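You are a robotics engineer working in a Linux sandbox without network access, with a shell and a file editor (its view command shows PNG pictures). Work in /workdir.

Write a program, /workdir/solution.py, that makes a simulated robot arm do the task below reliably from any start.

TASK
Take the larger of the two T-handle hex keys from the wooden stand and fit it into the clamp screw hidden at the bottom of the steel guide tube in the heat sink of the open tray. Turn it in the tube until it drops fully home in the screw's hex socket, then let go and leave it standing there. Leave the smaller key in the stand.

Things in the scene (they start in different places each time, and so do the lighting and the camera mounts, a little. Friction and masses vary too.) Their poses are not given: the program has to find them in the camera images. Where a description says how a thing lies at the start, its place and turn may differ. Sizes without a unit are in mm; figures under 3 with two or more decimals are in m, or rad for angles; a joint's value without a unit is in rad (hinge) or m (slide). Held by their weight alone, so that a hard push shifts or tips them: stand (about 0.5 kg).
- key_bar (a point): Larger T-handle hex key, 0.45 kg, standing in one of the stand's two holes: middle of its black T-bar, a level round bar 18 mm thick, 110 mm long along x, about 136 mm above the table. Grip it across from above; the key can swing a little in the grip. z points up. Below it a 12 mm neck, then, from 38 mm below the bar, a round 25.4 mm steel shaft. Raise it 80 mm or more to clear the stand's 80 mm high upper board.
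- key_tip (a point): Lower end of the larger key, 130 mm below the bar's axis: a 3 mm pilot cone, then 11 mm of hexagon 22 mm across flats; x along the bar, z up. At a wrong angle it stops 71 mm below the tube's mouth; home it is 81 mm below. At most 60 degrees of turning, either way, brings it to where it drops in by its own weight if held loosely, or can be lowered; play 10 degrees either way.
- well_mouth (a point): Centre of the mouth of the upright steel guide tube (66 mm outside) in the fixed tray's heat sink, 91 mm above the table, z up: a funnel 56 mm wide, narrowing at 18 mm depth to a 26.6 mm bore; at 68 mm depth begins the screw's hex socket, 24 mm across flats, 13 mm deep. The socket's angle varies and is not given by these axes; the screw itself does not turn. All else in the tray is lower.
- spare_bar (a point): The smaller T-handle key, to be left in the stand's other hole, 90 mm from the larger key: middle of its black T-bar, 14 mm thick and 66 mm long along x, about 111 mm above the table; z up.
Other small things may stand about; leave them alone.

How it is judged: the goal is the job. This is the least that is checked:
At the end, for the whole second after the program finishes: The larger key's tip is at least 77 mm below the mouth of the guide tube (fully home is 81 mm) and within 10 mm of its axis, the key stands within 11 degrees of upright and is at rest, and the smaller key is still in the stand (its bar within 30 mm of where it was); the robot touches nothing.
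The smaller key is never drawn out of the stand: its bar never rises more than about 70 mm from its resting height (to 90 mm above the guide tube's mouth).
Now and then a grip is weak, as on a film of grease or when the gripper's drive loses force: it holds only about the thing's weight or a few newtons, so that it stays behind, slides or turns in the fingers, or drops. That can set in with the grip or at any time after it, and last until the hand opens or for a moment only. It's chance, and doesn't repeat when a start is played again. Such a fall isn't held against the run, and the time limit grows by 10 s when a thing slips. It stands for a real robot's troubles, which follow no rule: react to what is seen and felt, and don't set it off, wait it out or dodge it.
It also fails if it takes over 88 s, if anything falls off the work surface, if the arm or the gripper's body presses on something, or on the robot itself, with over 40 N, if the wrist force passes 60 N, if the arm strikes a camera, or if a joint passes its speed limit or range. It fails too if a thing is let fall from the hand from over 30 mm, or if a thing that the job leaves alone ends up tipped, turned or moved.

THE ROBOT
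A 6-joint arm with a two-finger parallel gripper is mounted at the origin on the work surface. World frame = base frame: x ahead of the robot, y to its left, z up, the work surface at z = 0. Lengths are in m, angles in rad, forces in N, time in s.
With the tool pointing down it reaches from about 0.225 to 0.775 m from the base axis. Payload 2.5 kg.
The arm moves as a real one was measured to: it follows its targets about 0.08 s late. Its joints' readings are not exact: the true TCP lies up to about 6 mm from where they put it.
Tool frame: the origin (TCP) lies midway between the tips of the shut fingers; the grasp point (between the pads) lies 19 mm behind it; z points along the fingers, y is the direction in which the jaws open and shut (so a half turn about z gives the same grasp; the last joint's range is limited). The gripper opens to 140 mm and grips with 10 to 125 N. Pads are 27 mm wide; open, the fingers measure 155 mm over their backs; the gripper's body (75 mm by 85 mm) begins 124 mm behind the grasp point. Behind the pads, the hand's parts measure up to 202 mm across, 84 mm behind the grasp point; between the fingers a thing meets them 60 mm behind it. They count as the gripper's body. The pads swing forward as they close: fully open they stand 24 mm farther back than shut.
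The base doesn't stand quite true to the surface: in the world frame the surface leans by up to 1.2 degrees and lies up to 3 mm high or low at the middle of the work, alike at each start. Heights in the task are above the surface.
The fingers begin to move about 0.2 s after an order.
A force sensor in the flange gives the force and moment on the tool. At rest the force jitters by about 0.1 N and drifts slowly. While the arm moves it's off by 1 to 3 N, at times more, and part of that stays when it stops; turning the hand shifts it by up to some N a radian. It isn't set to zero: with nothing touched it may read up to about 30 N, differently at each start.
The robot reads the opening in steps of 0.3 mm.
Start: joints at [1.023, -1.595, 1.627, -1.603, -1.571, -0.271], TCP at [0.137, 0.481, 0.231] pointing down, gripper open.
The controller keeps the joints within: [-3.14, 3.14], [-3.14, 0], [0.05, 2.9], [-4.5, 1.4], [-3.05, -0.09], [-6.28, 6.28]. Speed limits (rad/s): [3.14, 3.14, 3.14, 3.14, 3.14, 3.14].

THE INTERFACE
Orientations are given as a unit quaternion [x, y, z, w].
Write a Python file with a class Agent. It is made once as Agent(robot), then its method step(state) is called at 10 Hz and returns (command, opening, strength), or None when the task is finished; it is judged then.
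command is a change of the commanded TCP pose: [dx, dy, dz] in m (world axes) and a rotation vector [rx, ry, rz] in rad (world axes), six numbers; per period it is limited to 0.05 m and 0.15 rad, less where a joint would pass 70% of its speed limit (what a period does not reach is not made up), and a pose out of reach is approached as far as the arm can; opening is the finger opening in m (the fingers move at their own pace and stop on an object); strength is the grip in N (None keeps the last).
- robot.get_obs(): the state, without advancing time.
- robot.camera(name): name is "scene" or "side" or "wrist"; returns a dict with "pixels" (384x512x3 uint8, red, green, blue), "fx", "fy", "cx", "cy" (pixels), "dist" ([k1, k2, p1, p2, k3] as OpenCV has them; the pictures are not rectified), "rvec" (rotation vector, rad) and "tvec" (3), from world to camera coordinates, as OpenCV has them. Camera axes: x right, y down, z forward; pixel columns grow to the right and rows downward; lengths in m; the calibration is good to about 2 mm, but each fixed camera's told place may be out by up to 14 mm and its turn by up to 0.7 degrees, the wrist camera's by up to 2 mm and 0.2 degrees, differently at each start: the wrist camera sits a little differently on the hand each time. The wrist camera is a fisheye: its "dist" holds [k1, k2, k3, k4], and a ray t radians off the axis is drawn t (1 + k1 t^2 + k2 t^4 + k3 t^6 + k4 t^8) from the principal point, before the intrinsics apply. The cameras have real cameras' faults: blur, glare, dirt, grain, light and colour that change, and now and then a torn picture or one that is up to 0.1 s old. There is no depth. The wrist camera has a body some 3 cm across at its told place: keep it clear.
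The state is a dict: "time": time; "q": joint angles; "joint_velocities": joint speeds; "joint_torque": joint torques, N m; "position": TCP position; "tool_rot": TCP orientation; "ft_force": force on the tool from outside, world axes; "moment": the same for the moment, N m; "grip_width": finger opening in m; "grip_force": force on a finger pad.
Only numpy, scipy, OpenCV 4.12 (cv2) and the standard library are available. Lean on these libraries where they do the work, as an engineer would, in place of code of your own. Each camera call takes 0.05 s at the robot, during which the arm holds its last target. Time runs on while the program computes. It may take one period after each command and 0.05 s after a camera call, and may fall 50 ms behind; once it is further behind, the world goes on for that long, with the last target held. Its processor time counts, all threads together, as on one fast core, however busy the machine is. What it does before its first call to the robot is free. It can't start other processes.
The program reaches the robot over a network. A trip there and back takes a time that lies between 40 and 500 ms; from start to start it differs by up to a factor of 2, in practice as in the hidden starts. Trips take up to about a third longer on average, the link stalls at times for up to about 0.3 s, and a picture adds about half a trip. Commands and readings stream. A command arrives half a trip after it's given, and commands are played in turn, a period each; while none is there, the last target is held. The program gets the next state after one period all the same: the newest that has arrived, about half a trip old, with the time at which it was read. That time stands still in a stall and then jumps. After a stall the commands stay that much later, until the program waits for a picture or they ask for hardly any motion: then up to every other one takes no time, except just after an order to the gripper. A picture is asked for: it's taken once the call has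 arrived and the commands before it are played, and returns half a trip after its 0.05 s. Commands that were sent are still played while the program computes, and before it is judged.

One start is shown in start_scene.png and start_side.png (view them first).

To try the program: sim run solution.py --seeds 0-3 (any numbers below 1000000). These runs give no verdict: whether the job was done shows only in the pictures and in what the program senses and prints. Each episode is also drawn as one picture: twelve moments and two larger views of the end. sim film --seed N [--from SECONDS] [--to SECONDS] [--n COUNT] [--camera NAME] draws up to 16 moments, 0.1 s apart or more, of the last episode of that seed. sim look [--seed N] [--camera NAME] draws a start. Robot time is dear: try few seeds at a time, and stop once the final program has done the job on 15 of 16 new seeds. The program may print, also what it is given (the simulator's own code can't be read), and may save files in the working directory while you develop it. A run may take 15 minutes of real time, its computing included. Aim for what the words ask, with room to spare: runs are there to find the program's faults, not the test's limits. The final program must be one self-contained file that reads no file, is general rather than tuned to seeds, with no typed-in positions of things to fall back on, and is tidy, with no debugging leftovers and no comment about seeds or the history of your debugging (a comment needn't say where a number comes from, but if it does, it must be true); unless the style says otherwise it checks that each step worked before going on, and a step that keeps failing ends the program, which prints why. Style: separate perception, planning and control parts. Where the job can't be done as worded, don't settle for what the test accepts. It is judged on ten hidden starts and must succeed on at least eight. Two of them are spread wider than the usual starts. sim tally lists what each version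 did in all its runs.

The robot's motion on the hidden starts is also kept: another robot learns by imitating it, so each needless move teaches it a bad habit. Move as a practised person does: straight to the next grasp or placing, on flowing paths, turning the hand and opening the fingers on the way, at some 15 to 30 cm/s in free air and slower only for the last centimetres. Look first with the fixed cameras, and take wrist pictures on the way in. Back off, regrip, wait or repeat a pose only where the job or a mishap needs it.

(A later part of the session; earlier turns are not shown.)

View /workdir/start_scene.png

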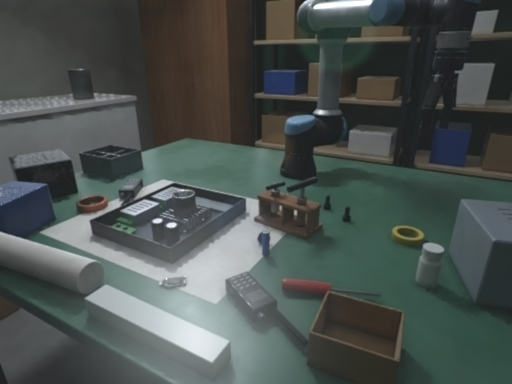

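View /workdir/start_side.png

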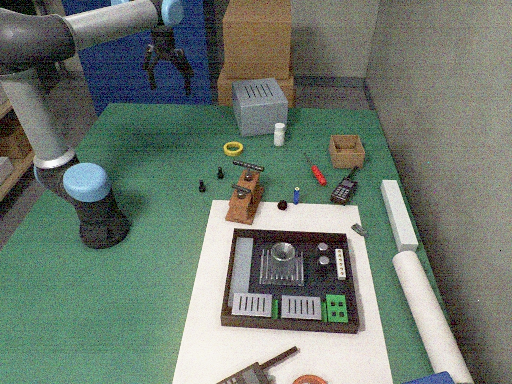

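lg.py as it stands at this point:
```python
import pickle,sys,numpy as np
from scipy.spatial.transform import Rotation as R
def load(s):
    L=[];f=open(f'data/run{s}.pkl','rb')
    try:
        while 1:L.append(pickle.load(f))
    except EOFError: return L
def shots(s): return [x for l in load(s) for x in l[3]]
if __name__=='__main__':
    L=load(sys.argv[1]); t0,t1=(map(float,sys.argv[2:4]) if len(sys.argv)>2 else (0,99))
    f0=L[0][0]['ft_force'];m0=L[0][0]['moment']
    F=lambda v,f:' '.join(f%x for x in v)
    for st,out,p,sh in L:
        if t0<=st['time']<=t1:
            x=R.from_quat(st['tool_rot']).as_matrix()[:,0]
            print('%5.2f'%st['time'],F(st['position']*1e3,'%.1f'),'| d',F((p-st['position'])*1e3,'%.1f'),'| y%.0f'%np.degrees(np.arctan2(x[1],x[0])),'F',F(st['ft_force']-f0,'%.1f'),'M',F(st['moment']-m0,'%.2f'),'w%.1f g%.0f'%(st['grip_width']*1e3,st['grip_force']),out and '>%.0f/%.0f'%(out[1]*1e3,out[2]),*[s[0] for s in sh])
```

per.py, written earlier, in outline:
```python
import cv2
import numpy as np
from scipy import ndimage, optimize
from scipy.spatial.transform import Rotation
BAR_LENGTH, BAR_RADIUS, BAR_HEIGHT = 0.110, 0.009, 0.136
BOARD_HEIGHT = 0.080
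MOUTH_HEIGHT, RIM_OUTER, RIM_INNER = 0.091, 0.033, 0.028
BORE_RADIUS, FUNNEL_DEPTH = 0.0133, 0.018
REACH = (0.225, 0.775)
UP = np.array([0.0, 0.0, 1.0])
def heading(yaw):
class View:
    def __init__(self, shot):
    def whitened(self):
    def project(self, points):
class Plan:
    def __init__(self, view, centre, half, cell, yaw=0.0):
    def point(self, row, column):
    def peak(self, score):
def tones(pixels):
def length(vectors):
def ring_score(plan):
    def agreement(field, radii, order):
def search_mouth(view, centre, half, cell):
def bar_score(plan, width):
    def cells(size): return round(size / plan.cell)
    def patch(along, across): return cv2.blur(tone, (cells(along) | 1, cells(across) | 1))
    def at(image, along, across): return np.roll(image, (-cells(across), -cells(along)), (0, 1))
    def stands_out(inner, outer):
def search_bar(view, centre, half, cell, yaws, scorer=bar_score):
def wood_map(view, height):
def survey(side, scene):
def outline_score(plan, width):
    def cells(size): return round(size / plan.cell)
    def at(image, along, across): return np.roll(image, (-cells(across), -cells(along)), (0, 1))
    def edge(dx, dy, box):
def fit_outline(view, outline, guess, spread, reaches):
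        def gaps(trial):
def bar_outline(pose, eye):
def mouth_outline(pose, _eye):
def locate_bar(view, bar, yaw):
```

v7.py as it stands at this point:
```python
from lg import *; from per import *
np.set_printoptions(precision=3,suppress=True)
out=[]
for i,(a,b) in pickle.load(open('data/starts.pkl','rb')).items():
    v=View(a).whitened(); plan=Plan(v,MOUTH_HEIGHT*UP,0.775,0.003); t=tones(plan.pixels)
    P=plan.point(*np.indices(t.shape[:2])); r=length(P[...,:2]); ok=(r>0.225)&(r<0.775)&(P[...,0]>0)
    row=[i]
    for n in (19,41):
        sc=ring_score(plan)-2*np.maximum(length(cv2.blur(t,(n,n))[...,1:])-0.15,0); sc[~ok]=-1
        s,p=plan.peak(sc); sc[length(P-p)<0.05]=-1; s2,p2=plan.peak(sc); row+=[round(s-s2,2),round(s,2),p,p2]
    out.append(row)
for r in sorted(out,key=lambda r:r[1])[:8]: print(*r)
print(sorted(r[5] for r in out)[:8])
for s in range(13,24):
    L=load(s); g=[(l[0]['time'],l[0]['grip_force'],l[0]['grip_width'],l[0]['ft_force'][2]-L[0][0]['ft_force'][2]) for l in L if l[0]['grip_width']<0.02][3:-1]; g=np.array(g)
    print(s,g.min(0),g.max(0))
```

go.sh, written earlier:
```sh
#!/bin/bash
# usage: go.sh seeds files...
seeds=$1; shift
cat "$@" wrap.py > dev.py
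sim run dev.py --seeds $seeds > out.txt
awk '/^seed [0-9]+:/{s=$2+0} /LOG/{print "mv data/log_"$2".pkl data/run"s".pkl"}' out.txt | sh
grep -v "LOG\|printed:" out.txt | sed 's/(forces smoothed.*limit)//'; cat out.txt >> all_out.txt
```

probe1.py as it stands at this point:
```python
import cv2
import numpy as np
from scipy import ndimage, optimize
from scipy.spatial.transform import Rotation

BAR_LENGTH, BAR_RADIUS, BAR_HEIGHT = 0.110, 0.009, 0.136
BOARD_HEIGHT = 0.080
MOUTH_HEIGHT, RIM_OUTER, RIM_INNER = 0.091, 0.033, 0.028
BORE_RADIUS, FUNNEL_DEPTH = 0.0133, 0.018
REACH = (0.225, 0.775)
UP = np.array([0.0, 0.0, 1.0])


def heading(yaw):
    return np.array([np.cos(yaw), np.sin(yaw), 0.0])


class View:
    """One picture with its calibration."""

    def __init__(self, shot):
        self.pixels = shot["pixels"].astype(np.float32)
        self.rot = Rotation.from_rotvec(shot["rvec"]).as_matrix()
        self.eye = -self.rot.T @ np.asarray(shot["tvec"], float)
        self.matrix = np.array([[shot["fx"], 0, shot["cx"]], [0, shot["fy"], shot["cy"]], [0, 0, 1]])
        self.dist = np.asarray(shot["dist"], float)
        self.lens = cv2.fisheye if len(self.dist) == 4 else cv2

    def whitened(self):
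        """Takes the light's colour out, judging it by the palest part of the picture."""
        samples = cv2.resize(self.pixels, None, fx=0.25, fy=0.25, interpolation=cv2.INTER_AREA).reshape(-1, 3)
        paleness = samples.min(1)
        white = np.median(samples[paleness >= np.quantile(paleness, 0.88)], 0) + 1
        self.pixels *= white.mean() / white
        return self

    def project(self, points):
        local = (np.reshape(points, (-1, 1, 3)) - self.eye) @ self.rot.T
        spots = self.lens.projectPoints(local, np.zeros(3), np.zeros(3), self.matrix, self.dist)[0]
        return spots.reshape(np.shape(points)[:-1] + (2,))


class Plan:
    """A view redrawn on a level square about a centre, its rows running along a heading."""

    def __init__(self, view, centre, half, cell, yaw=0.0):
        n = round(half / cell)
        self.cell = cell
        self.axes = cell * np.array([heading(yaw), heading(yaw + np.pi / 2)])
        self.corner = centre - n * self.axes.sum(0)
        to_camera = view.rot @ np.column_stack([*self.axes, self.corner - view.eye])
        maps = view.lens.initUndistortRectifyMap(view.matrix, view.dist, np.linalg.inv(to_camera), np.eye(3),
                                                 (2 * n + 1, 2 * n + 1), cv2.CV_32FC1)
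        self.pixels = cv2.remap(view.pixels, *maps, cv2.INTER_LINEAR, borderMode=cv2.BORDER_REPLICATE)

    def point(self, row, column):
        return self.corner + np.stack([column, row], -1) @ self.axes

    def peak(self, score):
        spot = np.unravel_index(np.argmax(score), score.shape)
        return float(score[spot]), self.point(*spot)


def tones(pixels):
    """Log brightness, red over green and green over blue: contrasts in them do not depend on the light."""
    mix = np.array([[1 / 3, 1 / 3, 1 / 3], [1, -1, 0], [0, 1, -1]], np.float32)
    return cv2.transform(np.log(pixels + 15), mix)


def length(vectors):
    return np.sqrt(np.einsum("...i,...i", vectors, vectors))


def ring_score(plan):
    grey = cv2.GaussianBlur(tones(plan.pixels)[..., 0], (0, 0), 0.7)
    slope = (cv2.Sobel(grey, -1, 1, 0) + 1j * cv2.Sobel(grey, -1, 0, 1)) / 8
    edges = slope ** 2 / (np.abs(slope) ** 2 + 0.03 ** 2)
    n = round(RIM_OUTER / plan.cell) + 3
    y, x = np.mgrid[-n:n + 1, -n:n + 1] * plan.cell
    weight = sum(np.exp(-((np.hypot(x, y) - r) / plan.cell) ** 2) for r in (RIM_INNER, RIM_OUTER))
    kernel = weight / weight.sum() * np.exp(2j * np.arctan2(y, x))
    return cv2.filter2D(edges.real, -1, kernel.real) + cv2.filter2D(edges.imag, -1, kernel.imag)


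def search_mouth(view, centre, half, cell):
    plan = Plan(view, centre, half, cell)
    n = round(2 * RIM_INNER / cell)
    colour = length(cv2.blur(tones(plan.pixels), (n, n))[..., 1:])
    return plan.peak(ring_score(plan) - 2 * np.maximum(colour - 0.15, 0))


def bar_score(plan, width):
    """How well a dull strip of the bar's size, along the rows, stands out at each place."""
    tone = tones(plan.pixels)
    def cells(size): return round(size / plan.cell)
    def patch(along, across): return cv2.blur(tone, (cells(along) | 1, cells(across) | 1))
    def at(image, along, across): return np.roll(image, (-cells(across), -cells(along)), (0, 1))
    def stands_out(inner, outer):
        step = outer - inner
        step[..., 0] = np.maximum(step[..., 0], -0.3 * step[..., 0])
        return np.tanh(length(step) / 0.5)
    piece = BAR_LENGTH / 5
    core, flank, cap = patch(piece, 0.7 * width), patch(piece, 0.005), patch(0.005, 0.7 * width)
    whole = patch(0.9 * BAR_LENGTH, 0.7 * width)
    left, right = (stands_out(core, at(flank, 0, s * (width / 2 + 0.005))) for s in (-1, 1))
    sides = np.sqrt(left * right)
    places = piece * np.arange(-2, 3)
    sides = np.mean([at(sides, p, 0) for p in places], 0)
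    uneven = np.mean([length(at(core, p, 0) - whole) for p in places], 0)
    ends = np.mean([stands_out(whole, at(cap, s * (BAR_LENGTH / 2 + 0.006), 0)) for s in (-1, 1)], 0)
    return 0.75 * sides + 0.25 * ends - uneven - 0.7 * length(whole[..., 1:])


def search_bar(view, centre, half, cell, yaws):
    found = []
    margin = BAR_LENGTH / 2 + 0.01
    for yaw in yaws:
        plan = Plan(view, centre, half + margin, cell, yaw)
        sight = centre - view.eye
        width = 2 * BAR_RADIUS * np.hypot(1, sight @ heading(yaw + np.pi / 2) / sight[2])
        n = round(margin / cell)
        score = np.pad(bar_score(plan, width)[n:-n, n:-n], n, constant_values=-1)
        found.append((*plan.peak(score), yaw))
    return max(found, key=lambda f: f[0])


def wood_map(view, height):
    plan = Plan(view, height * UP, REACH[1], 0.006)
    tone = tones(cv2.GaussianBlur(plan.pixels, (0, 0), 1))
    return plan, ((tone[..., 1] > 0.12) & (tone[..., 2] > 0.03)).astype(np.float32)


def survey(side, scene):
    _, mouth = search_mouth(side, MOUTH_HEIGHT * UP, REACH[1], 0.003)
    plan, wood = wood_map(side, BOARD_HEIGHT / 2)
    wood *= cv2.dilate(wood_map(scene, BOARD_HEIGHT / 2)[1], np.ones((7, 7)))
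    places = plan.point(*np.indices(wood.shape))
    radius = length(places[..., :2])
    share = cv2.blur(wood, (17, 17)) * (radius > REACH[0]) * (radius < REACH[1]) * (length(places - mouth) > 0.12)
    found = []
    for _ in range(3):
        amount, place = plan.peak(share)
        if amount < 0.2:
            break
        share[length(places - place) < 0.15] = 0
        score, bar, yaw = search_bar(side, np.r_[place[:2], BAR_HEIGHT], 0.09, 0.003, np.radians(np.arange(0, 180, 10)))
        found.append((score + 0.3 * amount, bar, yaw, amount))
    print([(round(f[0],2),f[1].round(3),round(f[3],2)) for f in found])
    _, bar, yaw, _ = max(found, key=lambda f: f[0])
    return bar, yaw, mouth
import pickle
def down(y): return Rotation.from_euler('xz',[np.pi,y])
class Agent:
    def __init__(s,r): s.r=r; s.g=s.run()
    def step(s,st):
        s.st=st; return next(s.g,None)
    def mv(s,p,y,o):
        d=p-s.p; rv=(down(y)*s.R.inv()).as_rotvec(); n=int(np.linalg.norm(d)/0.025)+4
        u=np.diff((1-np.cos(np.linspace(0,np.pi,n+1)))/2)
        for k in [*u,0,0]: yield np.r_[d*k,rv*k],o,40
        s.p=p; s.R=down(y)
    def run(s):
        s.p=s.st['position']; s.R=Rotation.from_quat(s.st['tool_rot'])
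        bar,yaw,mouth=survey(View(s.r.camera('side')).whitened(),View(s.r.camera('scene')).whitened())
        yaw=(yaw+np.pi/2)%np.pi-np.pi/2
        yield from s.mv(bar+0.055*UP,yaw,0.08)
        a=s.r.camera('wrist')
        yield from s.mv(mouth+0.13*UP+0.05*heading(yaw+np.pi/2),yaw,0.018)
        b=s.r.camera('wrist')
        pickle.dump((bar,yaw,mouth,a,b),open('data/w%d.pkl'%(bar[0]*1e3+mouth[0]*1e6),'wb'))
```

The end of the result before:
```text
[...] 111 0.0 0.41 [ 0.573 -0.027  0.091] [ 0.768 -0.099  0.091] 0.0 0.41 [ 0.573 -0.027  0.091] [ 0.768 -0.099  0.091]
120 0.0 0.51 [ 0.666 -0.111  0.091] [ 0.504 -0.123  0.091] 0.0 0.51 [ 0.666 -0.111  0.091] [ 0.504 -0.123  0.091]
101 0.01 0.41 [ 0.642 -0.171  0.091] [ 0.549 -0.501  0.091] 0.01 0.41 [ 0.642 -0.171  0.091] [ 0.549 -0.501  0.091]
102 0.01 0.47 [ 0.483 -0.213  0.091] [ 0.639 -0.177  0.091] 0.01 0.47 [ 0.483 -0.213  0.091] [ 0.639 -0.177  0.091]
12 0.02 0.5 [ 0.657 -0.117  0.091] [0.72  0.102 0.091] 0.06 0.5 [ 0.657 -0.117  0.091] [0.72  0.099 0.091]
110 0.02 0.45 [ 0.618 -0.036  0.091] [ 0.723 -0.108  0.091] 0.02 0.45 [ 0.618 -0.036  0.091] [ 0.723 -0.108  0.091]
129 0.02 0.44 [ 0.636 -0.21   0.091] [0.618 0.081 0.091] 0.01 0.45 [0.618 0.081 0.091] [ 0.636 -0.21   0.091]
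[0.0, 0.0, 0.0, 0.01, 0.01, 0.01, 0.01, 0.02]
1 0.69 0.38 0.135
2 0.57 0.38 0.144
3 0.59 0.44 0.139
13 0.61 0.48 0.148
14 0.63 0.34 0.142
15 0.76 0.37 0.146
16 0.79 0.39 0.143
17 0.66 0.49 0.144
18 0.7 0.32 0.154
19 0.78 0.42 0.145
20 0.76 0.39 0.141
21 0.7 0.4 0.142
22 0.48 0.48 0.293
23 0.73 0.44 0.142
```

```bash
cd /workdir; cat > v7.py <<'E'
from lg import *; from per import *
np.set_printoptions(precision=2,suppress=True)
def parts(plan):
    grey = cv2.GaussianBlur(tones(plan.pixels)[..., 0], (0, 0), 0.7)
    slope = (cv2.Sobel(grey, -1, 1, 0) + 1j * cv2.Sobel(grey, -1, 0, 1)) / 8
    n = round(RIM_OUTER / plan.cell) + 3
    y, x = np.mgrid[-n:n + 1, -n:n + 1] * plan.cell
    def ag(field, radii, order):
        weight = sum(np.exp(-((np.hypot(x, y) - r) / plan.cell) ** 2) for r in radii)
        kernel = weight / weight.sum() * np.exp(1j * order * np.arctan2(y, x))
        return cv2.filter2D(field.real, -1, kernel.real), cv2.filter2D(field.imag, -1, kernel.imag)
    unit = slope / np.hypot(np.abs(slope), 0.03)
    a,b=ag(unit**2,(RIM_INNER,RIM_OUTER),2); i=sum(ag(unit,(RIM_INNER-plan.cell/2,),1)); o=-sum(ag(unit,(RIM_OUTER+plan.cell/2,),1))
    m=round(0.11/plan.cell); busy=cv2.blur(np.abs(unit)**2,(m,m))
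    return {'pure':a+b,'min':2*np.minimum(a,b),'ridge':a+b+0.5*np.minimum(i,o),'ridge2':a+b+0.25*(i+o),'r3':a+b+0.3*i,'minr':2*np.minimum(a,b)+0.25*(i+o),'busy':a+b+0.25*(i+o)+0.3*busy,'mix':a+b-0.5*abs(a-b)+0.2*i+0.1*o}
M={};N={}
for i,(a,b) in pickle.load(open('data/starts.pkl','rb')).items():
    v=View(a).whitened(); plan=Plan(v,MOUTH_HEIGHT*UP,0.775,0.003); t=tones(plan.pixels)
    P=plan.point(*np.indices(t.shape[:2])); r=length(P[...,:2]); ok=(r>0.225)&(r<0.775)&(P[...,0]>0)
    pen=2*np.maximum(length(cv2.blur(t,(19,19))[...,1:])-0.15,0)+5*~ok
    S=parts(plan); near=length(P-plan.peak(S['pure']-pen)[1])<0.04
    for k,sc in S.items(): sc=sc-pen; M.setdefault(k,[]).append((sc[near].max(),sc[~near].max()))
for s in [1,2,3,*range(13,24)]:
    st,c=[(st,c) for n,st,c in shots(s) if n=='wrist'][1]
    plan=Plan(View(c),np.r_[st['position'][:2],0.091],0.25,0.002); P=plan.point(*np.indices(plan.pixels.shape[:2]))
    near=length((P-shots(s)[-1][1]['position'])[...,:2])<0.012
    for k,sc in parts(plan).items(): N.setdefault(k,[]).append((sc[near].max(),sc[~near].max()))
for D in M,N:
  for k,v in D.items(): v=np.array(v); print(k,np.sort(1-v[:,1]/v[:,0])[:6],v[:,0].min().round(2),v[:,1].max().round(2))
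E
python3 v7.py
```

```text
pure [0.11 0.14 0.14 0.16 0.18 0.18] 0.62 0.62
min [0.22 0.27 0.35 0.36 0.37 0.4 ] 0.6 0.59
ridge [0.09 0.1  0.15 0.17 0.19 0.19] 0.64 1.02
ridge2 [0.1  0.19 0.23 0.23 0.26 0.27] 0.79 1.04
r3 [0.   0.03 0.08 0.13 0.13 0.15] 0.66 0.85
minr [0.11 0.3  0.31 0.37 0.41 0.45] 0.77 1.01
busy [0.12 0.14 0.17 0.18 0.21 0.22] 0.97 1.2
mix [0.13 0.25 0.35 0.36 0.37 0.39] 0.69 0.85
pure [-0.37 -0.32 -0.22 -0.13 -0.07 -0.04] 0.38 0.55
min [-0.14  0.1   0.21  0.3   0.3   0.31] 0.34 0.39
ridge [-0.07  0.1   0.18  0.28  0.3   0.35] 0.49 0.52
ridge2 [-0.    0.02  0.12  0.17  0.22  0.25] 0.61 0.65
r3 [-0.04  0.19  0.23  0.28  0.33  0.34] 0.57 0.59
minr [0.18 0.37 0.42 0.48 0.5  0.5 ] 0.5 0.51
busy [-0.    0.05  0.1   0.12  0.2   0.22] 0.8 0.86
mix [0.04 0.26 0.32 0.41 0.41 0.43] 0.49 0.47
```

```bash
cd /workdir; cat > solution.py <<'E'
"""Takes the larger T-handle hex key from its stand and seats it in the screw at the foot of the guide tube.

Perception finds things in pictures, planning turns what was found into hand poses and paths, control moves the
arm by feel, and Agent strings the steps together. Lengths are in m, angles in rad, forces in N.
"""
from typing import NamedTuple

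import cv2
import numpy as np
from scipy import ndimage, optimize
from scipy.spatial.transform import Rotation

cv2.setNumThreads(1)

BAR_LENGTH, BAR_RADIUS, BAR_HEIGHT = 0.110, 0.009, 0.136
KEY_LENGTH = 0.130
BOARD_SIZE, BOARD_HEIGHT, HOLE_SPACING = (0.17, 0.06), 0.080, 0.090
MOUTH_HEIGHT, RIM_OUTER, RIM_INNER = 0.091, 0.033, 0.028
BORE_RADIUS, FUNNEL_DEPTH, STOP_DEPTH, HOME_DEPTH = 0.0133, 0.018, 0.071, 0.081
REACH = (0.225, 0.775)
PERIOD = 0.1
UP = np.array([0.0, 0.0, 1.0])


class Bar(NamedTuple):
    """Middle and heading of the bar of a key that stands upright."""
    centre: np.ndarray
    yaw: float


class Failure(Exception):
    """A step keeps failing, so the job ends."""


class Slipped(Exception):
    """The key has left the fingers."""


def heading(yaw):
    return np.array([np.cos(yaw), np.sin(yaw), 0.0])


def length(vectors):
    return np.sqrt(np.einsum("...i,...i", vectors, vectors))


def at_height(point, z):
    return np.r_[point[:2], z]


# ---------------------------------------------------------------- perception

class View:
    """One picture with its calibration."""

    def __init__(self, shot):
        self.pixels = shot["pixels"].astype(np.float32)
        self.rot = Rotation.from_rotvec(shot["rvec"]).as_matrix()
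        self.eye = -self.rot.T @ np.asarray(shot["tvec"], float)
        self.matrix = np.array([[shot["fx"], 0, shot["cx"]], [0, shot["fy"], shot["cy"]], [0, 0, 1]])
        self.dist = np.asarray(shot["dist"], float)
        self.lens = cv2.fisheye if len(self.dist) == 4 else cv2

    def whitened(self):
        """Takes the light's colour out, judging it by the palest part of the picture."""
        samples = cv2.resize(self.pixels, None, fx=0.25, fy=0.25, interpolation=cv2.INTER_AREA).reshape(-1, 3)
        paleness = samples.min(1)
        white = np.median(samples[paleness >= np.quantile(paleness, 0.88)], 0) + 1
        self.pixels *= white.mean() / white
        return self

    def project(self, points):
        local = (np.reshape(points, (-1, 3)) - self.eye) @ self.rot.T
        spots = self.lens.projectPoints(local[:, None], np.zeros(3), np.zeros(3), self.matrix, self.dist)[0]
        return spots.reshape(np.shape(points)[:-1] + (2,))


class Plan:
    """A view redrawn on a level square about a centre, its rows running along a heading."""

    def __init__(self, view, centre, half, cell, yaw=0.0):
        self.cell = cell
        n = self.cells(half)
        self.axes = cell * np.array([heading(yaw), heading(yaw + np.pi / 2)])
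        self.corner = centre - n * self.axes.sum(0)
        sight = centre - view.eye
        self.bar_width = 2 * BAR_RADIUS * np.hypot(1, sight @ heading(yaw + np.pi / 2) / sight[2])
        to_camera = view.rot @ np.column_stack([*self.axes, self.corner - view.eye])
        maps = view.lens.initUndistortRectifyMap(view.matrix, view.dist, np.linalg.inv(to_camera), np.eye(3),
                                                 (2 * n + 1, 2 * n + 1), cv2.CV_32FC1)
        self.pixels = cv2.remap(view.pixels, *maps, cv2.INTER_LINEAR, borderMode=cv2.BORDER_REPLICATE)

    def cells(self, size):
        return round(size / self.cell)

    def point(self, row, column):
        return self.corner + np.stack([column, row], -1) @ self.axes

    def points(self):
        return self.point(*np.indices(self.pixels.shape[:2]))

    def peak(self, score):
        spot = np.unravel_index(np.argmax(score), score.shape)
        return float(score[spot]), self.point(*spot)

    def mean(self, image, along, across):
        """The image's mean over a rectangle about each cell."""
        return cv2.blur(image, (self.cells(along) | 1, self.cells(across) | 1))

    def beside(self, image, along, across):
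        """The image's value at an offset from each cell."""
        return np.roll(image, (-self.cells(across), -self.cells(along)), (0, 1))


def tones(pixels):
    """Log of brightness, red over green and green over blue: contrasts in these hardly depend on the light."""
    mix = np.array([[1 / 3, 1 / 3, 1 / 3], [1, -1, 0], [0, 1, -1]], np.float32)
    return cv2.transform(np.log(pixels + 15), mix)


def in_reach(points):
    radius = length(points[..., :2])
    return (radius > REACH[0]) & (radius < REACH[1]) & (points[..., 0] > 0)


def wood(plan):
    tone = tones(cv2.GaussianBlur(plan.pixels, (0, 0), 1))
    return ((tone[..., 1] > 0.12) & (tone[..., 2] > 0.03)).astype(np.float32)


def rim_score(plan):
    """How much each cell looks like the centre of a bright ring of the rim's size."""
    grey = cv2.GaussianBlur(tones(plan.pixels)[..., 0], (0, 0), 0.7)
    slope = (cv2.Sobel(grey, -1, 1, 0) + 1j * cv2.Sobel(grey, -1, 0, 1)) / 8
    slope /= np.hypot(np.abs(slope), 0.03)
    n = plan.cells(RIM_OUTER) + 3
    y, x = np.mgrid[-n:n + 1, -n:n + 1] * plan.cell

    def radial(radii, order):
        weight = sum(np.exp(-((np.hypot(x, y) - r) / plan.cell) ** 2) for r in radii)
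        field, kernel = slope ** order, weight / weight.sum() * np.exp(1j * order * np.arctan2(y, x))
        return cv2.filter2D(field.real, -1, kernel.real), cv2.filter2D(field.imag, -1, kernel.imag)

    roundness = 2 * np.minimum(*radial([RIM_INNER, RIM_OUTER], 2))
    ridge = sum(radial([RIM_INNER - plan.cell / 2], 1)) - sum(radial([RIM_OUTER + plan.cell / 2], 1))
    return roundness + ridge / 4


def strip_score(plan):
    """For distant views: how well a colourless strip of the bar's size, along the rows, stands out at each cell."""
    def contrast(inner, outer):
        step = outer - inner
        step[..., 0] = np.maximum(step[..., 0], -0.3 * step[..., 0])
        return np.tanh(length(step) / 0.5)

    tone, width, piece = tones(plan.pixels), plan.bar_width, BAR_LENGTH / 5
    core, whole, cap = (plan.mean(tone, along, 0.7 * width) for along in (piece, 0.9 * BAR_LENGTH, 0.005))
    flank = plan.mean(tone, piece, 0.005)
    left, right = (contrast(core, plan.beside(flank, 0, s * (width / 2 + 0.005))) for s in (-1, 1))
    both, pieces = np.sqrt(left * right), piece * np.arange(-2, 3)
    sides = np.mean([plan.beside(both, p, 0) for p in pieces], 0)
    ends = np.mean([contrast(whole, plan.beside(cap, s * (BAR_LENGTH / 2 + 0.006), 0)) for s in (-1, 1)], 0)
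    uneven = np.mean([length(plan.beside(core, p, 0) - whole) for p in pieces], 0)
    return 0.75 * sides + 0.25 * ends - uneven - 0.7 * length(whole[..., 1:])


def outline_score(plan):
    """For close views: how well edges frame an unbroken bar, along the rows, at each cell."""
    tone, width = cv2.GaussianBlur(tones(plan.pixels), (0, 0), 0.8), plan.bar_width
    lengthwise = np.tanh(length(plan.mean(cv2.Sobel(tone, -1, 0, 1), 0.012, 0)) / 0.8)
    crosswise = np.tanh(length(plan.mean(cv2.Sobel(tone, -1, 1, 0), 0, 0.7 * width)) / 0.8)
    lines = plan.mean(lengthwise, BAR_LENGTH, 0)
    sides = np.sqrt(np.abs(plan.beside(lines, 0, width / 2) * plan.beside(lines, 0, -width / 2)))
    ends = (plan.beside(crosswise, BAR_LENGTH / 2, 0) + plan.beside(crosswise, -BAR_LENGTH / 2, 0)) / 2
    return 0.75 * sides + 0.25 * ends - plan.mean(crosswise, 0.9 * BAR_LENGTH, 0)


def stand_score(view, centre, half, cell):
    """The share of wood in the best-placed stand that has a hole at each cell."""
    pad = round(BOARD_SIZE[0] / cell)
    boards = sum(wood(Plan(view, at_height(centre, z), half + pad * cell, cell)) for z in (BOARD_HEIGHT, 0.005)) / 2
    best = 0
    for degrees in range(0, 360, 15):
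        middle = pad + HOLE_SPACING / 2 / cell * heading(np.radians(degrees))[:2]
        corners = cv2.boxPoints((middle, np.divide(BOARD_SIZE, cell), degrees))
        board = cv2.fillConvexPoly(np.zeros((2 * pad + 1, 2 * pad + 1), np.float32), corners.round().astype(int), 1)
        best = np.maximum(best, cv2.filter2D(boards, -1, board / board.sum()))
    return best[pad:-pad, pad:-pad]


def wooden_places(side, scene, mouth):
    """Places outside the tray where both fixed cameras see much wood."""
    plan, other = (Plan(view, BOARD_HEIGHT / 2 * UP, REACH[1], 0.006) for view in (side, scene))
    points = plan.points()
    share = plan.mean(wood(plan) * cv2.dilate(wood(other), np.ones((7, 7))), 0.1, 0.1)
    share *= in_reach(points) & (length(points - mouth) > 0.12)
    least = max(0.15, 0.6 * share.max())
    while share.max() >= least:
        _, place = plan.peak(share)
        share[length(points - place) < 0.15] = 0
        yield place


def spot_mouth(side):
    """The tube's mouth to within a few centimetres, or None."""
    plan = Plan(side, MOUTH_HEIGHT * UP, REACH[1], 0.003)
    colour = length(plan.mean(tones(plan.pixels), 2 * RIM_INNER, 2 * RIM_INNER)[..., 1:])
    score, mouth = plan.peak((rim_score(plan) - 4 * np.maximum(colour - 0.15, 0)) * in_reach(plan.points()))
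    return mouth if score > 0.55 else None


def spot_bar(side, scene, mouth):
    """The larger key's bar in the stand to within a few centimetres, or None."""
    half, cell = 0.18, 0.003
    n = round(half / cell)
    leeway = np.ones((25, 25))  # the two cameras' calibrations disagree
    best, bar = 1.4, None
    for place in wooden_places(side, scene, mouth):
        centre = at_height(place, BAR_HEIGHT)
        stands = [stand_score(view, centre, half, 2 * cell) for view in (side, scene)]
        for degrees in range(0, 180, 10):
            plans = [Plan(view, centre, half, cell, np.radians(degrees)) for view in (side, scene)]
            to_plan = cv2.getRotationMatrix2D((n / 2, n / 2), degrees, 2) + [0, 0, n / 2]
            in_side, in_scene = (strip_score(plan) + cv2.warpAffine(stand, to_plan, plan.pixels.shape[:2])
                                 for plan, stand in zip(plans, stands))
            score, middle = plans[0].peak(in_side + 0.7 * cv2.dilate(in_scene, leeway))
            if score > best:
                best, bar = score, Bar(middle, np.radians(degrees))
    return bar


def nearby_edges(tone, spots, normals, reach):
    """The innermost clear edge within `reach` pixels of each spot along its normal, and a weight for it."""
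    offsets = np.arange(-reach - 1, reach + 1.01, 0.25)
    probes = spots[:, None] + offsets[:, None] * normals[:, None]
    tangents = normals[:, None, ::-1] * [1, -1]
    profile = np.mean([cv2.remap(tone, (probes + k * tangents).astype(np.float32), None, cv2.INTER_LINEAR)
                       for k in (-1.5, -0.5, 0.5, 1.5)], 0)
    step = profile[:, 8:] - profile[:, :-8]
    strength = np.maximum(step[..., 0], -0.3 * step[..., 0]) + 0.5 * length(step[..., 1:])
    strongest = strength.max(1)
    clear = (strength == ndimage.maximum_filter1d(strength, 13)) & (strength >= 0.3 * strongest[:, None])
    return spots + offsets[4:-4][clear.argmax(1), None] * normals, np.tanh(strongest / 0.15)


def fit_outline(view, outline, guess, leeway, reaches):
    """The pose within `leeway` of the guess that lays an outline on edges, and the share of it that fits."""
    guess = pose = np.array(guess, float)
    tone = tones(cv2.GaussianBlur(view.pixels, (0, 0), 0.7))

    def gaps(trial):
        gap = np.sum((view.project(outline(trial, view.eye)[0]) - edges) * normals, 1)
        return gap - np.median(gap)  # blur swells or shrinks a whole outline

    for reach in reaches:
        points, outward = outline(pose, view.eye)
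        spots = view.project(points)
        normals = view.project(points + 1e-4 * outward) - spots
        normals /= length(normals)[:, None]
        edges, weight = nearby_edges(tone, spots, normals, reach)
        pose = optimize.least_squares(lambda trial: weight * gaps(trial), pose, bounds=(guess - leeway, guess + leeway),
                                      loss="cauchy", f_scale=0.7, x_scale=leeway, max_nfev=12).x
    return pose, float(np.mean((np.abs(gaps(pose)) < 1) & (weight > 0.2)))


def bar_outline(pose, eye):
    """Points on the silhouette of a level bar at (x, y, z, yaw), and the outward direction at each."""
    along = heading(pose[3])
    across = np.cross(along, eye - pose[:3])
    across /= length(across)
    top = np.cross(across, along)
    run = np.linspace(-0.45, 0.45, 16)[:, None] * BAR_LENGTH * along
    arc = np.linspace(-0.6, 0.6, 6)[:, None]
    points, outward = [], []
    for s in (-1, 1):
        end = s * BAR_LENGTH / 2 * along
        faces_away = np.sign((pose[:3] + end - eye) @ end)
        points += [run + s * BAR_RADIUS * across,
                   end + 0.85 * BAR_RADIUS * (np.sin(arc) * across + faces_away * np.cos(arc) * top)]
        outward += [s * across] * len(run) + [s * along] * len(arc)
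    return pose[:3] + np.vstack(points), np.array(outward)


def funnel_outline(mouth, _eye):
    """Points on the funnel's upper and lower edges, and the outward direction at each."""
    angles = np.linspace(0, 2 * np.pi, 48, endpoint=False)
    spokes = np.column_stack([np.cos(angles), np.sin(angles), np.zeros_like(angles)])
    points = np.vstack([RIM_INNER * spokes, BORE_RADIUS * spokes[::2] - FUNNEL_DEPTH * UP])
    return mouth + points, np.vstack([spokes, spokes[::2]])


def measure_bar(view, rough, leeway, rise):
    """The bar in a wrist picture, within `leeway` across and `rise` up or down of a rough one, or None."""
    found = []
    for yaw in rough.yaw + np.radians(np.arange(-30, 31, 3)):
        plan = Plan(view, rough.centre, leeway + 0.6 * BAR_LENGTH, 0.0018, yaw)
        found.append((*plan.peak(outline_score(plan) * (length(plan.points() - rough.centre) < leeway)), yaw))
    score, centre, yaw = max(found, key=lambda f: f[0])
    pose, fit = fit_outline(view, bar_outline, [*centre, yaw], [0.01, 0.01, rise, 0.1], (6, 2, 2))
    print("  bar", pose.round(4), round(score, 2), round(fit, 2))  # DEV
    return Bar(pose[:3], pose[3]) if score > 0.58 and fit > 0.75 else None


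def measure_mouth(view, rough, leeway):
    """The tube's mouth in a wrist picture, within `leeway` of a rough place and at its height, or None."""
    plan = Plan(view, rough, leeway + RIM_OUTER, 0.002)
    score, mouth = plan.peak(rim_score(plan) * (length(plan.points() - rough) < leeway))
    mouth, fit = fit_outline(view, funnel_outline, mouth, [0.005, 0.005, 0.0001], (3, 2))
    print("  mouth", mouth.round(4), round(score, 2), round(fit, 2))  # DEV
    return mouth if score > 0.35 and fit > 0.35 else None


# ------------------------------------------------------------------ planning

FAST, BRISK, SLOW = 0.27, 0.16, 0.06
TURN_RATE = 1.2
GRIP_DEPTH = 0.026  # of the bar behind the fingertips
LIFT = 0.135  # takes the key's tip over the smaller key's bar
LOOSEN_DEPTH = STOP_DEPTH - 0.005
LOOKING_GAP, CLEAR_GAP, LOOSE_GAP = 0.08, 0.045, 0.022


class Leg(NamedTuple):
    """A straight stretch of the hand's path: where it ends and how fast it goes."""
    position: np.ndarray
    rotation: Rotation
    speed: float


def pointing_down(yaw):
    return Rotation.from_euler("xz", [np.pi, yaw])


def yaw_of(rotation):
    x, y, _ = rotation.apply([1, 0, 0])
    return np.arctan2(y, x)


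def across_bar(bar, near):
    """Of the two orientations that grip across a bar, the one whose yaw is nearer to `near`."""
    return pointing_down(near + (bar.yaw - near + np.pi / 2) % np.pi - np.pi / 2)


def bar_viewpoint(bar, rotation):
    return Leg(bar.centre + 0.055 * UP, rotation, FAST)


def mouth_viewpoint(mouth, rotation):
    """Just short of the tube, where the wrist camera sees it beside the held key."""
    return Leg(mouth + (KEY_LENGTH - GRIP_DEPTH + 0.035) * UP + rotation.apply([0, -0.05, 0]), rotation, FAST)


def straddle(bar, rotation):
    return [Leg(bar.centre + 0.015 * UP, rotation, BRISK), Leg(bar.centre - GRIP_DEPTH * UP, rotation, 2 * SLOW)]


def glide(position, rotation, legs, blend):
    """Hand poses, one a period, along the legs, with speed changes and corners smoothed over `blend` periods."""
    knots = np.array([np.r_[position, 0, 0, 0]]
                     + [np.r_[leg.position, (leg.rotation * rotation.inv()).as_rotvec()] for leg in legs])
    change = np.diff(knots, axis=0)
    spans = np.maximum(length(change[:, :3]) / [leg.speed for leg in legs], length(change[:, 3:]) / TURN_RATE)
    times = np.r_[0, np.cumsum(spans + 1e-6)]
    ticks = np.linspace(0, times[-1], int(np.ceil(times[-1] / PERIOD)) + 1)
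    window = np.hanning(blend + 4)[2:-2]
    steps = [np.convolve(np.diff(np.interp(ticks, times, knot)), window / window.sum()) for knot in knots.T]
    return [(position + s[:3], Rotation.from_rotvec(s[3:]) * rotation) for s in np.cumsum(steps, 1).T]


# ------------------------------------------------------------------- control

GRIP_STRENGTH = 22  # light enough for a blocked key to slide in the fingers rather than overload the wrist
BLOCKING_FORCE = 9


class Arm:
    """The commanded hand pose and the latest readings. Its motions are generators of commands, one a period."""

    def __init__(self, robot):
        self.robot = robot
        self.state = robot.get_obs()
        self.position = np.array(self.state["position"])
        self.rotation = Rotation.from_quat(self.state["tool_rot"])
        self.opening = self.state["grip_width"]
        self.holding = False

    def look(self, camera):
        view = View(self.robot.camera(camera))
        self.state = self.robot.get_obs()
        return view

    def command(self, position, rotation):
        if self.holding and self.state["grip_width"] < BAR_RADIUS:
            self.holding = False
            raise Slipped
        change = np.r_[position - self.position, (rotation * self.rotation.inv()).as_rotvec()]
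        self.position, self.rotation = position, rotation
        return change, self.opening, GRIP_STRENGTH

    def move(self, *legs, blend=5):
        for pose in glide(self.position, self.rotation, legs, blend):
            yield self.command(*pose)

    def wait(self, seconds, until=lambda state: False):
        for _ in range(round(seconds / PERIOD)):
            if until(self.state):
                break
            yield self.command(self.position, self.rotation)

    def open(self, gap):
        self.opening, self.holding = gap, False

    def grip(self, thickness):
        self.opening, self.holding = 0.0, True
        yield from self.wait(2, lambda state: state["grip_width"] < thickness + 0.002 and state["grip_force"] > 1)

    def give(self, free_moment, deadband):
        """A level shift that eases a side load. It counts from where the load was read, so lag cannot pump it up."""
        push = np.cross(UP, self.state["moment"] - free_moment)
        if length(push) < deadband:
            return np.zeros(3)
        way = push / length(push)
        wanted = (self.state["position"] - self.position) @ way + 0.001 * (length(push) - deadband)
        return np.clip(wanted / 2, 0, 0.001) * way

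    def insert(self, entry, rotation, depth):
        """Lowers the key `depth` into the tube; with the hand at `entry` its tip is in the mouth. False if blocked."""
        free_force, free_moment = self.state["ft_force"][2], self.state["moment"]
        legs = [Leg(entry + 0.025 * UP, rotation, BRISK), Leg(entry - depth * UP, rotation, SLOW)]
        path = glide(self.position, self.rotation, legs, 3)
        shift, patience = np.zeros(3), round(1.5 / PERIOD)
        while path and patience:
            if self.state["position"][2] > entry[2]:
                free_moment = self.state["moment"]
            nudge = self.give(free_moment, 0.3)
            shift += nudge
            if self.state["ft_force"][2] - free_force < BLOCKING_FORCE:
                position, rotation = path.pop(0)
                yield self.command(position + shift, rotation)
            elif entry[2] - self.position[2] > depth - 0.01:
                break
            else:
                patience -= 1
                yield self.command(self.position + nudge, self.rotation)
        return patience > 0

    def turn_until_caught(self):
        """Turns the loosely held key until the socket stops it, then eases it back into its play."""
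        start, free_moment = self.rotation, self.state["moment"]
        ordered, readings = 0.0, []

        def turned_by(angle):
            return Rotation.from_rotvec(-angle * UP) * start

        for _ in range(round(8 / PERIOD)):
            angle = (start * Rotation.from_quat(self.state["tool_rot"]).inv()).as_rotvec()[2]
            readings.append((angle, self.state["moment"][2]))
            twist = readings[-1][1] - min(moment for then, moment in readings if angle - then < 0.2)
            if twist > 0.1 and self.state["grip_force"] > 3:
                print("  caught", round(np.degrees(angle)))  # DEV
                yield from self.move(Leg(self.position, turned_by(angle - np.radians(28)), SLOW), blend=3)
                return True
            if angle > np.radians(90):
                break
            ordered = max(ordered, min(ordered + 0.045, angle + 0.2))
            yield self.command(self.position + self.give(free_moment, 0.6), turned_by(ordered))
        return False


# ------------------------------------------------------------------- the job

class Agent:
    def __init__(self, robot):
        self.arm = Arm(robot)
        self.stand_bar = self.mouth = None
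        self.commands = self.job()

    def step(self, state):
        self.arm.state = state
        try:
            return next(self.commands, None)
        except Failure as why:
            print(f"Stopped: {why}.")
            return None

    def job(self):
        self.survey()
        action = self.fetch_from_stand()
        for _ in range(4):
            try:
                yield from action
                break
            except Slipped:
                print(f"The key slipped from the fingers at {self.arm.state['time']:.1f} s.")
                action = self.recover()
        else:
            raise Failure("the key keeps slipping from the fingers")
        yield from self.seat()

    def survey(self):
        """Finds the tube and the key roughly with the fixed cameras."""
        for _ in range(4):
            side, scene = (self.arm.look(camera).whitened() for camera in ("side", "scene"))
            self.mouth = spot_mouth(side)
            self.stand_bar = None if self.mouth is None else spot_bar(side, scene, self.mouth)
            if self.stand_bar:
                return
        raise Failure(f"the fixed cameras do not show the {'guide tube' if self.mouth is None else 'larger key'}")

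    def sight(self, measure, *args):
        """Lets the hand come to rest and measures in a wrist picture, taking others if that one is of no use."""
        yield from self.arm.wait(0.2)
        for _ in range(3):
            found = measure(self.arm.look("wrist"), *args)
            if found is not None:
                break
        return found

    def fetch_from_stand(self):
        self.arm.open(LOOKING_GAP)
        for _ in range(2):
            x, y, _ = self.stand_bar.centre
            yield from self.arm.move(bar_viewpoint(self.stand_bar, across_bar(self.stand_bar, np.arctan2(y, x))))
            bar = yield from self.sight(measure_bar, self.stand_bar, 0.06, 0.005)
            if bar:
                return (yield from self.carry_by_bar(bar))
            self.survey()
        raise Failure("the wrist camera does not show the larger key in the stand")

    def reach_over(self, bar):
        self.arm.open(CLEAR_GAP)
        yield from self.arm.move(*straddle(bar, across_bar(bar, yaw_of(self.arm.rotation))), blend=3)

    def carry_by_bar(self, bar):
        """Draws the key out of the stand and lowers it in the tube to just above the screw."""
        arm = self.arm
        self.stand_bar = bar
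        self.mouth = at_height(self.mouth, bar.centre[2] - BAR_HEIGHT + MOUTH_HEIGHT)
        yield from self.reach_over(bar)
        yield from arm.grip(2 * BAR_RADIUS)
        clear = arm.position[2] + LIFT
        for _ in range(3):
            yield from arm.move(Leg(at_height(arm.position, clear), arm.rotation, BRISK),
                                mouth_viewpoint(self.mouth, arm.rotation))
            mouth = yield from self.sight(measure_mouth, self.mouth, 0.08)
            if mouth is None:
                raise Failure("the wrist camera does not show the guide tube")
            self.mouth = mouth
            if (yield from arm.insert(mouth + (KEY_LENGTH - GRIP_DEPTH) * UP, arm.rotation, LOOSEN_DEPTH)):
                return
        raise Failure("the key does not go into the guide tube")

    def bar_in_tube(self, depth):
        return Bar(self.mouth + (KEY_LENGTH - depth) * UP, yaw_of(self.arm.rotation))

    def seat(self):
        """With the fingers astride the key in the tube: turns it until it drops home, lets go and checks."""
        arm = self.arm
        times_caught = 0
        for _ in range(3):
            arm.open(LOOSE_GAP)
            yield from arm.wait(1.5, lambda state: abs(state["grip_width"] - LOOSE_GAP) < 0.002)
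            caught = yield from arm.turn_until_caught()
            times_caught += caught
            arm.open(LOOKING_GAP)
            yield from arm.wait(0.2)
            halfway = self.bar_in_tube((STOP_DEPTH + HOME_DEPTH) / 2)
            yield from arm.move(bar_viewpoint(halfway, arm.rotation))
            bar = yield from self.sight(measure_bar, halfway, 0.012, 0.012)
            # One picture tells height less surely than two catches of the socket do.
            if times_caught > 1 or caught and (bar is None or bar.centre[2] < halfway.centre[2] + 0.002):
                print("  rise", bar and round(1000 * (bar.centre[2] - halfway.centre[2]) + 5, 1))  # DEV
                print("The socket caught the key; " + ("it stands in the tube." if bar else "no picture confirms it."))
                return
            if bar is None:
                raise Failure("the key is neither felt nor seen in the tube")
            print("The key does not seem to be home: turning it again.")
            yield from self.reach_over(bar)
        raise Failure("the key does not drop into the socket")

    def recover(self):
        """Finds a key that slipped and brings it into the tube, between the fingers."""
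        arm = self.arm
        lost_at = arm.state["position"]
        arm.open(LOOKING_GAP)
        for rough, resume in ((self.stand_bar, self.carry_by_bar), (self.bar_in_tube(STOP_DEPTH), self.reach_over)):
            if length((lost_at - rough.centre)[:2]) < 0.04:
                yield from arm.move(bar_viewpoint(rough, arm.rotation))
                bar = yield from self.sight(measure_bar, rough, 0.02, 0.012)
                if bar:
                    return (yield from resume(bar))
        yield from arm.move(Leg(at_height(lost_at, 0.25), arm.rotation, FAST))
        yield from arm.wait(0.5)
        for c in ("wrist", "side", "scene"): arm.look(c)
        raise Failure("the key has fallen")
E
./go.sh 24-43 solution.py | grep -v drawn | tr -s ' ' | awk '/^seed/{printf "\n"} {printf "%s |",$0}' | sed "s/of it while the program computed//; s/peaks : //; s/The socket caught the key; //"
```

```text

seed 24: ran (18.64 s, 0.31 s ) | {'wrist_N': 8.75, 'joint_speed': 0.34} | bar [0.5917 0.2365 0.138 2.7674] 0.85 1.0 | mouth [ 0.4994 -0.2022 0.0929] 0.58 0.88 | caught 52 | bar [ 0.4983 -0.2038 0.1443 -0.8974] 0.79 1.0 | rise 2.4 | it stands in the tube. |
seed 25: ran (18.86 s, 0.31 s ) | {'wrist_N': 5.26, 'joint_speed': 0.34} | bar [0.4926 0.0847 0.1369 0.4322] 0.91 1.0 | mouth [ 0.4284 -0.1378 0.0918] 0.83 0.97 | caught 66 | bar [ 0.4279 -0.1372 0.1437 -0.3202] 0.78 0.95 | rise 2.9 | it stands in the tube. |
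seed 26: ran (15.51 s, 0.3 s ) | {'wrist_N': 4.95, 'joint_speed': 0.33} | bar [0.5497 0.2729 0.1386 0.0697] 0.79 1.0 | mouth [ 0.4877 -0.121 0.0935] 0.73 0.79 | caught 12 | bar [ 0.4867 -0.1214 0.1428 0.1906] 0.72 1.0 | rise 0.3 | it stands in the tube. |
seed 27: ran (17.87 s, 0.32 s ) | {'wrist_N': 4.85, 'joint_speed': 0.34} | bar [0.4279 0.2208 0.1372 2.7486] 0.84 1.0 | mouth [ 0.537 -0.1257 0.0923] 0.64 0.86 | caught 54 | bar [ 0.5344 -0.1251 0.1413 -0.9733] 0.67 1.0 | rise -0.1 | it stands in the tube. |
seed 28: ran (17.14 s, 0.3 s ) | {'wrist_N': 6.64, 'joint_speed': 0.34} | bar [0.603 0.349 0.1373 0.1418] 0.74 0.98 | mouth [0.5318 0.011 0.0922] 0.64 0.9 | caught 49 | bar [ 0.5302 0.0103 0.1397 -0.3804] 0.69 1.0 | rise -1.5 | it stands in the tube. |
seed 29: ran (4.68 s, 0.91 s ) | {'wrist_N': 0.02, 'joint_speed': 0.0} | Stopped: the fixed cameras do not show the larger key. |
seed 30: ran (15.88 s, 0.3 s ) | {'wrist_N': 5.11, 'joint_speed': 0.34} | bar [0.4451 0.2022 0.1391 2.9729] 0.78 1.0 | mouth [ 0.6612 -0.2072 0.094 ] 0.86 0.9 | caught 6 | bar [ 0.6595 -0.2074 0.1419 0.0603] 0.7 1.0 | rise -1.0 | it stands in the tube. |
seed 31: ran (17.22 s, 0.33 s ) | {'wrist_N': 5.94, 'joint_speed': 0.34} | bar [0.5885 0.2483 0.1395 0.2995] 0.81 1.0 | mouth [ 0.6252 -0.1403 0.0944] 0.78 0.89 | caught 30 | bar [ 0.6236 -0.1406 0.1417 0.0993] 0.83 1.0 | rise -1.7 | it stands in the tube. |
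seed 32: ran (17.79 s, 0.33 s ) | {'wrist_N': 5.13, 'joint_speed': 0.34} | bar [0.5378 0.3178 0.139 0.1671] 0.76 1.0 | mouth [ 0.4946 -0.0508 0.0941] 0.65 0.74 | caught 59 | bar [ 0.4949 -0.052 0.1453 -0.4707] 0.64 1.0 | rise 2.2 | it stands in the tube. |
seed 33: ran (14.95 s, 0.42 s ) | {'wrist_N': 7.04, 'joint_speed': 0.32} | bar [0.5275 0.2533 0.1387 0.1824] 0.84 1.0 | mouth [ 0.6327 -0.1073 0.0936] 0.88 0.81 | caught 8 | bar [ 0.6311 -0.1074 0.1428 0.3655] 0.64 0.98 | rise 0.1 | it stands in the tube. |
seed 34: ran (15.02 s, 0.29 s ) | {'wrist_N': 4.38, 'joint_speed': 0.33} | bar [0.4393 0.2377 0.1386 0.7986] 0.8 1.0 | mouth [ 0.4998 -0.1273 0.0935] 0.9 0.96 | caught 13 | bar [ 0.4987 -0.1277 0.1463 0.9386] 0.65 0.95 | rise 3.8 | it stands in the tube. |
seed 35: ran (15.88 s, 0.37 s ) | {'wrist_N': 4.54, 'joint_speed': 0.34} | bar [0.4371 0.2738 0.1394 0.0018] 0.65 1.0 | mouth [ 0.5405 -0.224 0.0943] 0.79 0.94 | caught 17 | bar [ 0.5386 -0.2245 0.1393 0.0432] 0.75 1.0 | rise -4.1 | it stands in the tube. |
seed 36: ran (23.7 s, 0.29 s ) | {'wrist_N': 12.65, 'joint_speed': 0.32} | bar [0.5529 0.3593 0.1368 0.2627] 0.85 1.0 | The key slipped from the fingers at 5.7 s. | bar [0.5527 0.3591 0.1361 0.2584] 0.87 1.0 | The key slipped from the fingers at 9.1 s. | bar [0.5528 0.3591 0.1349 0.2538] 0.87 1.0 | mouth [ 0.506 -0.1548 0.0898] 0.69 0.88 | caught 49 | bar [ 0.5044 -0.155 0.1425 -0.2713] 0.72 1.0 | rise 3.7 | it stands in the tube. |
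seed 37: ran (16.09 s, 0.3 s ) | {'wrist_N': 4.6, 'joint_speed': 0.33} | bar [0.4137 0.2787 0.1392 0.2527] 0.78 1.0 | mouth [ 0.5928 -0.2233 0.0941] 0.72 0.82 | caught 28 | bar [ 0.5914 -0.2235 0.1418 0.0996] 0.74 1.0 | rise -1.3 | it stands in the tube. |
seed 38: ran (15.61 s, 0.31 s ) | {'wrist_N': 5.05, 'joint_speed': 0.34} | bar [0.4039 0.2127 0.1407 0.2142] 0.84 1.0 | mouth [ 0.6404 -0.156 0.0956] 0.92 0.9 | caught 5 | bar [ 0.6382 -0.1568 0.1423 0.4684] 0.64 1.0 | rise -2.3 | it stands in the tube. |
seed 39: ran (17.63 s, 0.3 s ) | {'wrist_N': 5.23, 'joint_speed': 0.35} | bar [0.4458 0.2332 0.141 0.5978] 0.79 1.0 | mouth [ 0.5638 -0.0523 0.0959] 0.98 0.96 | caught 50 | bar [ 0.5626 -0.0533 0.1427 0.0536] 0.78 1.0 | rise -2.2 | it stands in the tube. |
seed 40: ran (15.6 s, 0.3 s ) | {'wrist_N': 24.44, 'joint_speed': 0.33} | bar [0.4645 0.2479 0.1361 2.5628] 0.81 1.0 | mouth [ 0.6222 -0.097 0.091 ] 0.79 0.86 | caught 21 | bar [ 0.6208 -0.0969 0.1396 -0.7304] 0.74 1.0 | rise -0.5 | it stands in the tube. |
seed 41: ran (16.27 s, 0.32 s ) | {'wrist_N': 4.77, 'joint_speed': 0.34} | bar [0.3709 0.3162 0.1364 0.4808] 0.8 0.89 | mouth [ 0.5583 -0.1587 0.0913] 0.75 0.9 | caught 6 | bar [ 0.5574 -0.1581 0.1446 0.7758] 0.77 0.98 | rise 4.3 | it stands in the tube. |
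seed 42: ran (15.19 s, 0.29 s ) | {'wrist_N': 5.92, 'joint_speed': 0.32} | bar [0.4527 0.1247 0.1384 2.8497] 0.89 1.0 | mouth [ 0.5818 -0.1954 0.0933] 0.49 0.83 | caught 14 | bar [ 0.58 -0.1947 0.1431 -0.1906] 0.7 1.0 | rise 0.9 | it stands in the tube. |
seed 43: ran (15.91 s, 0.31 s ) | {'wrist_N': 6.14, 'joint_speed': 0.32} | bar [0.5334 0.2142 0.139 0.391 ] 0.81 1.0 | mouth [ 0.6512 -0.1668 0.0941] 0.86 0.85 | caught 26 | bar [ 0.6505 -0.1671 0.1443 0.2619] 0.67 1.0 | rise 1.2 | it stands in the tube. |20 run |
```

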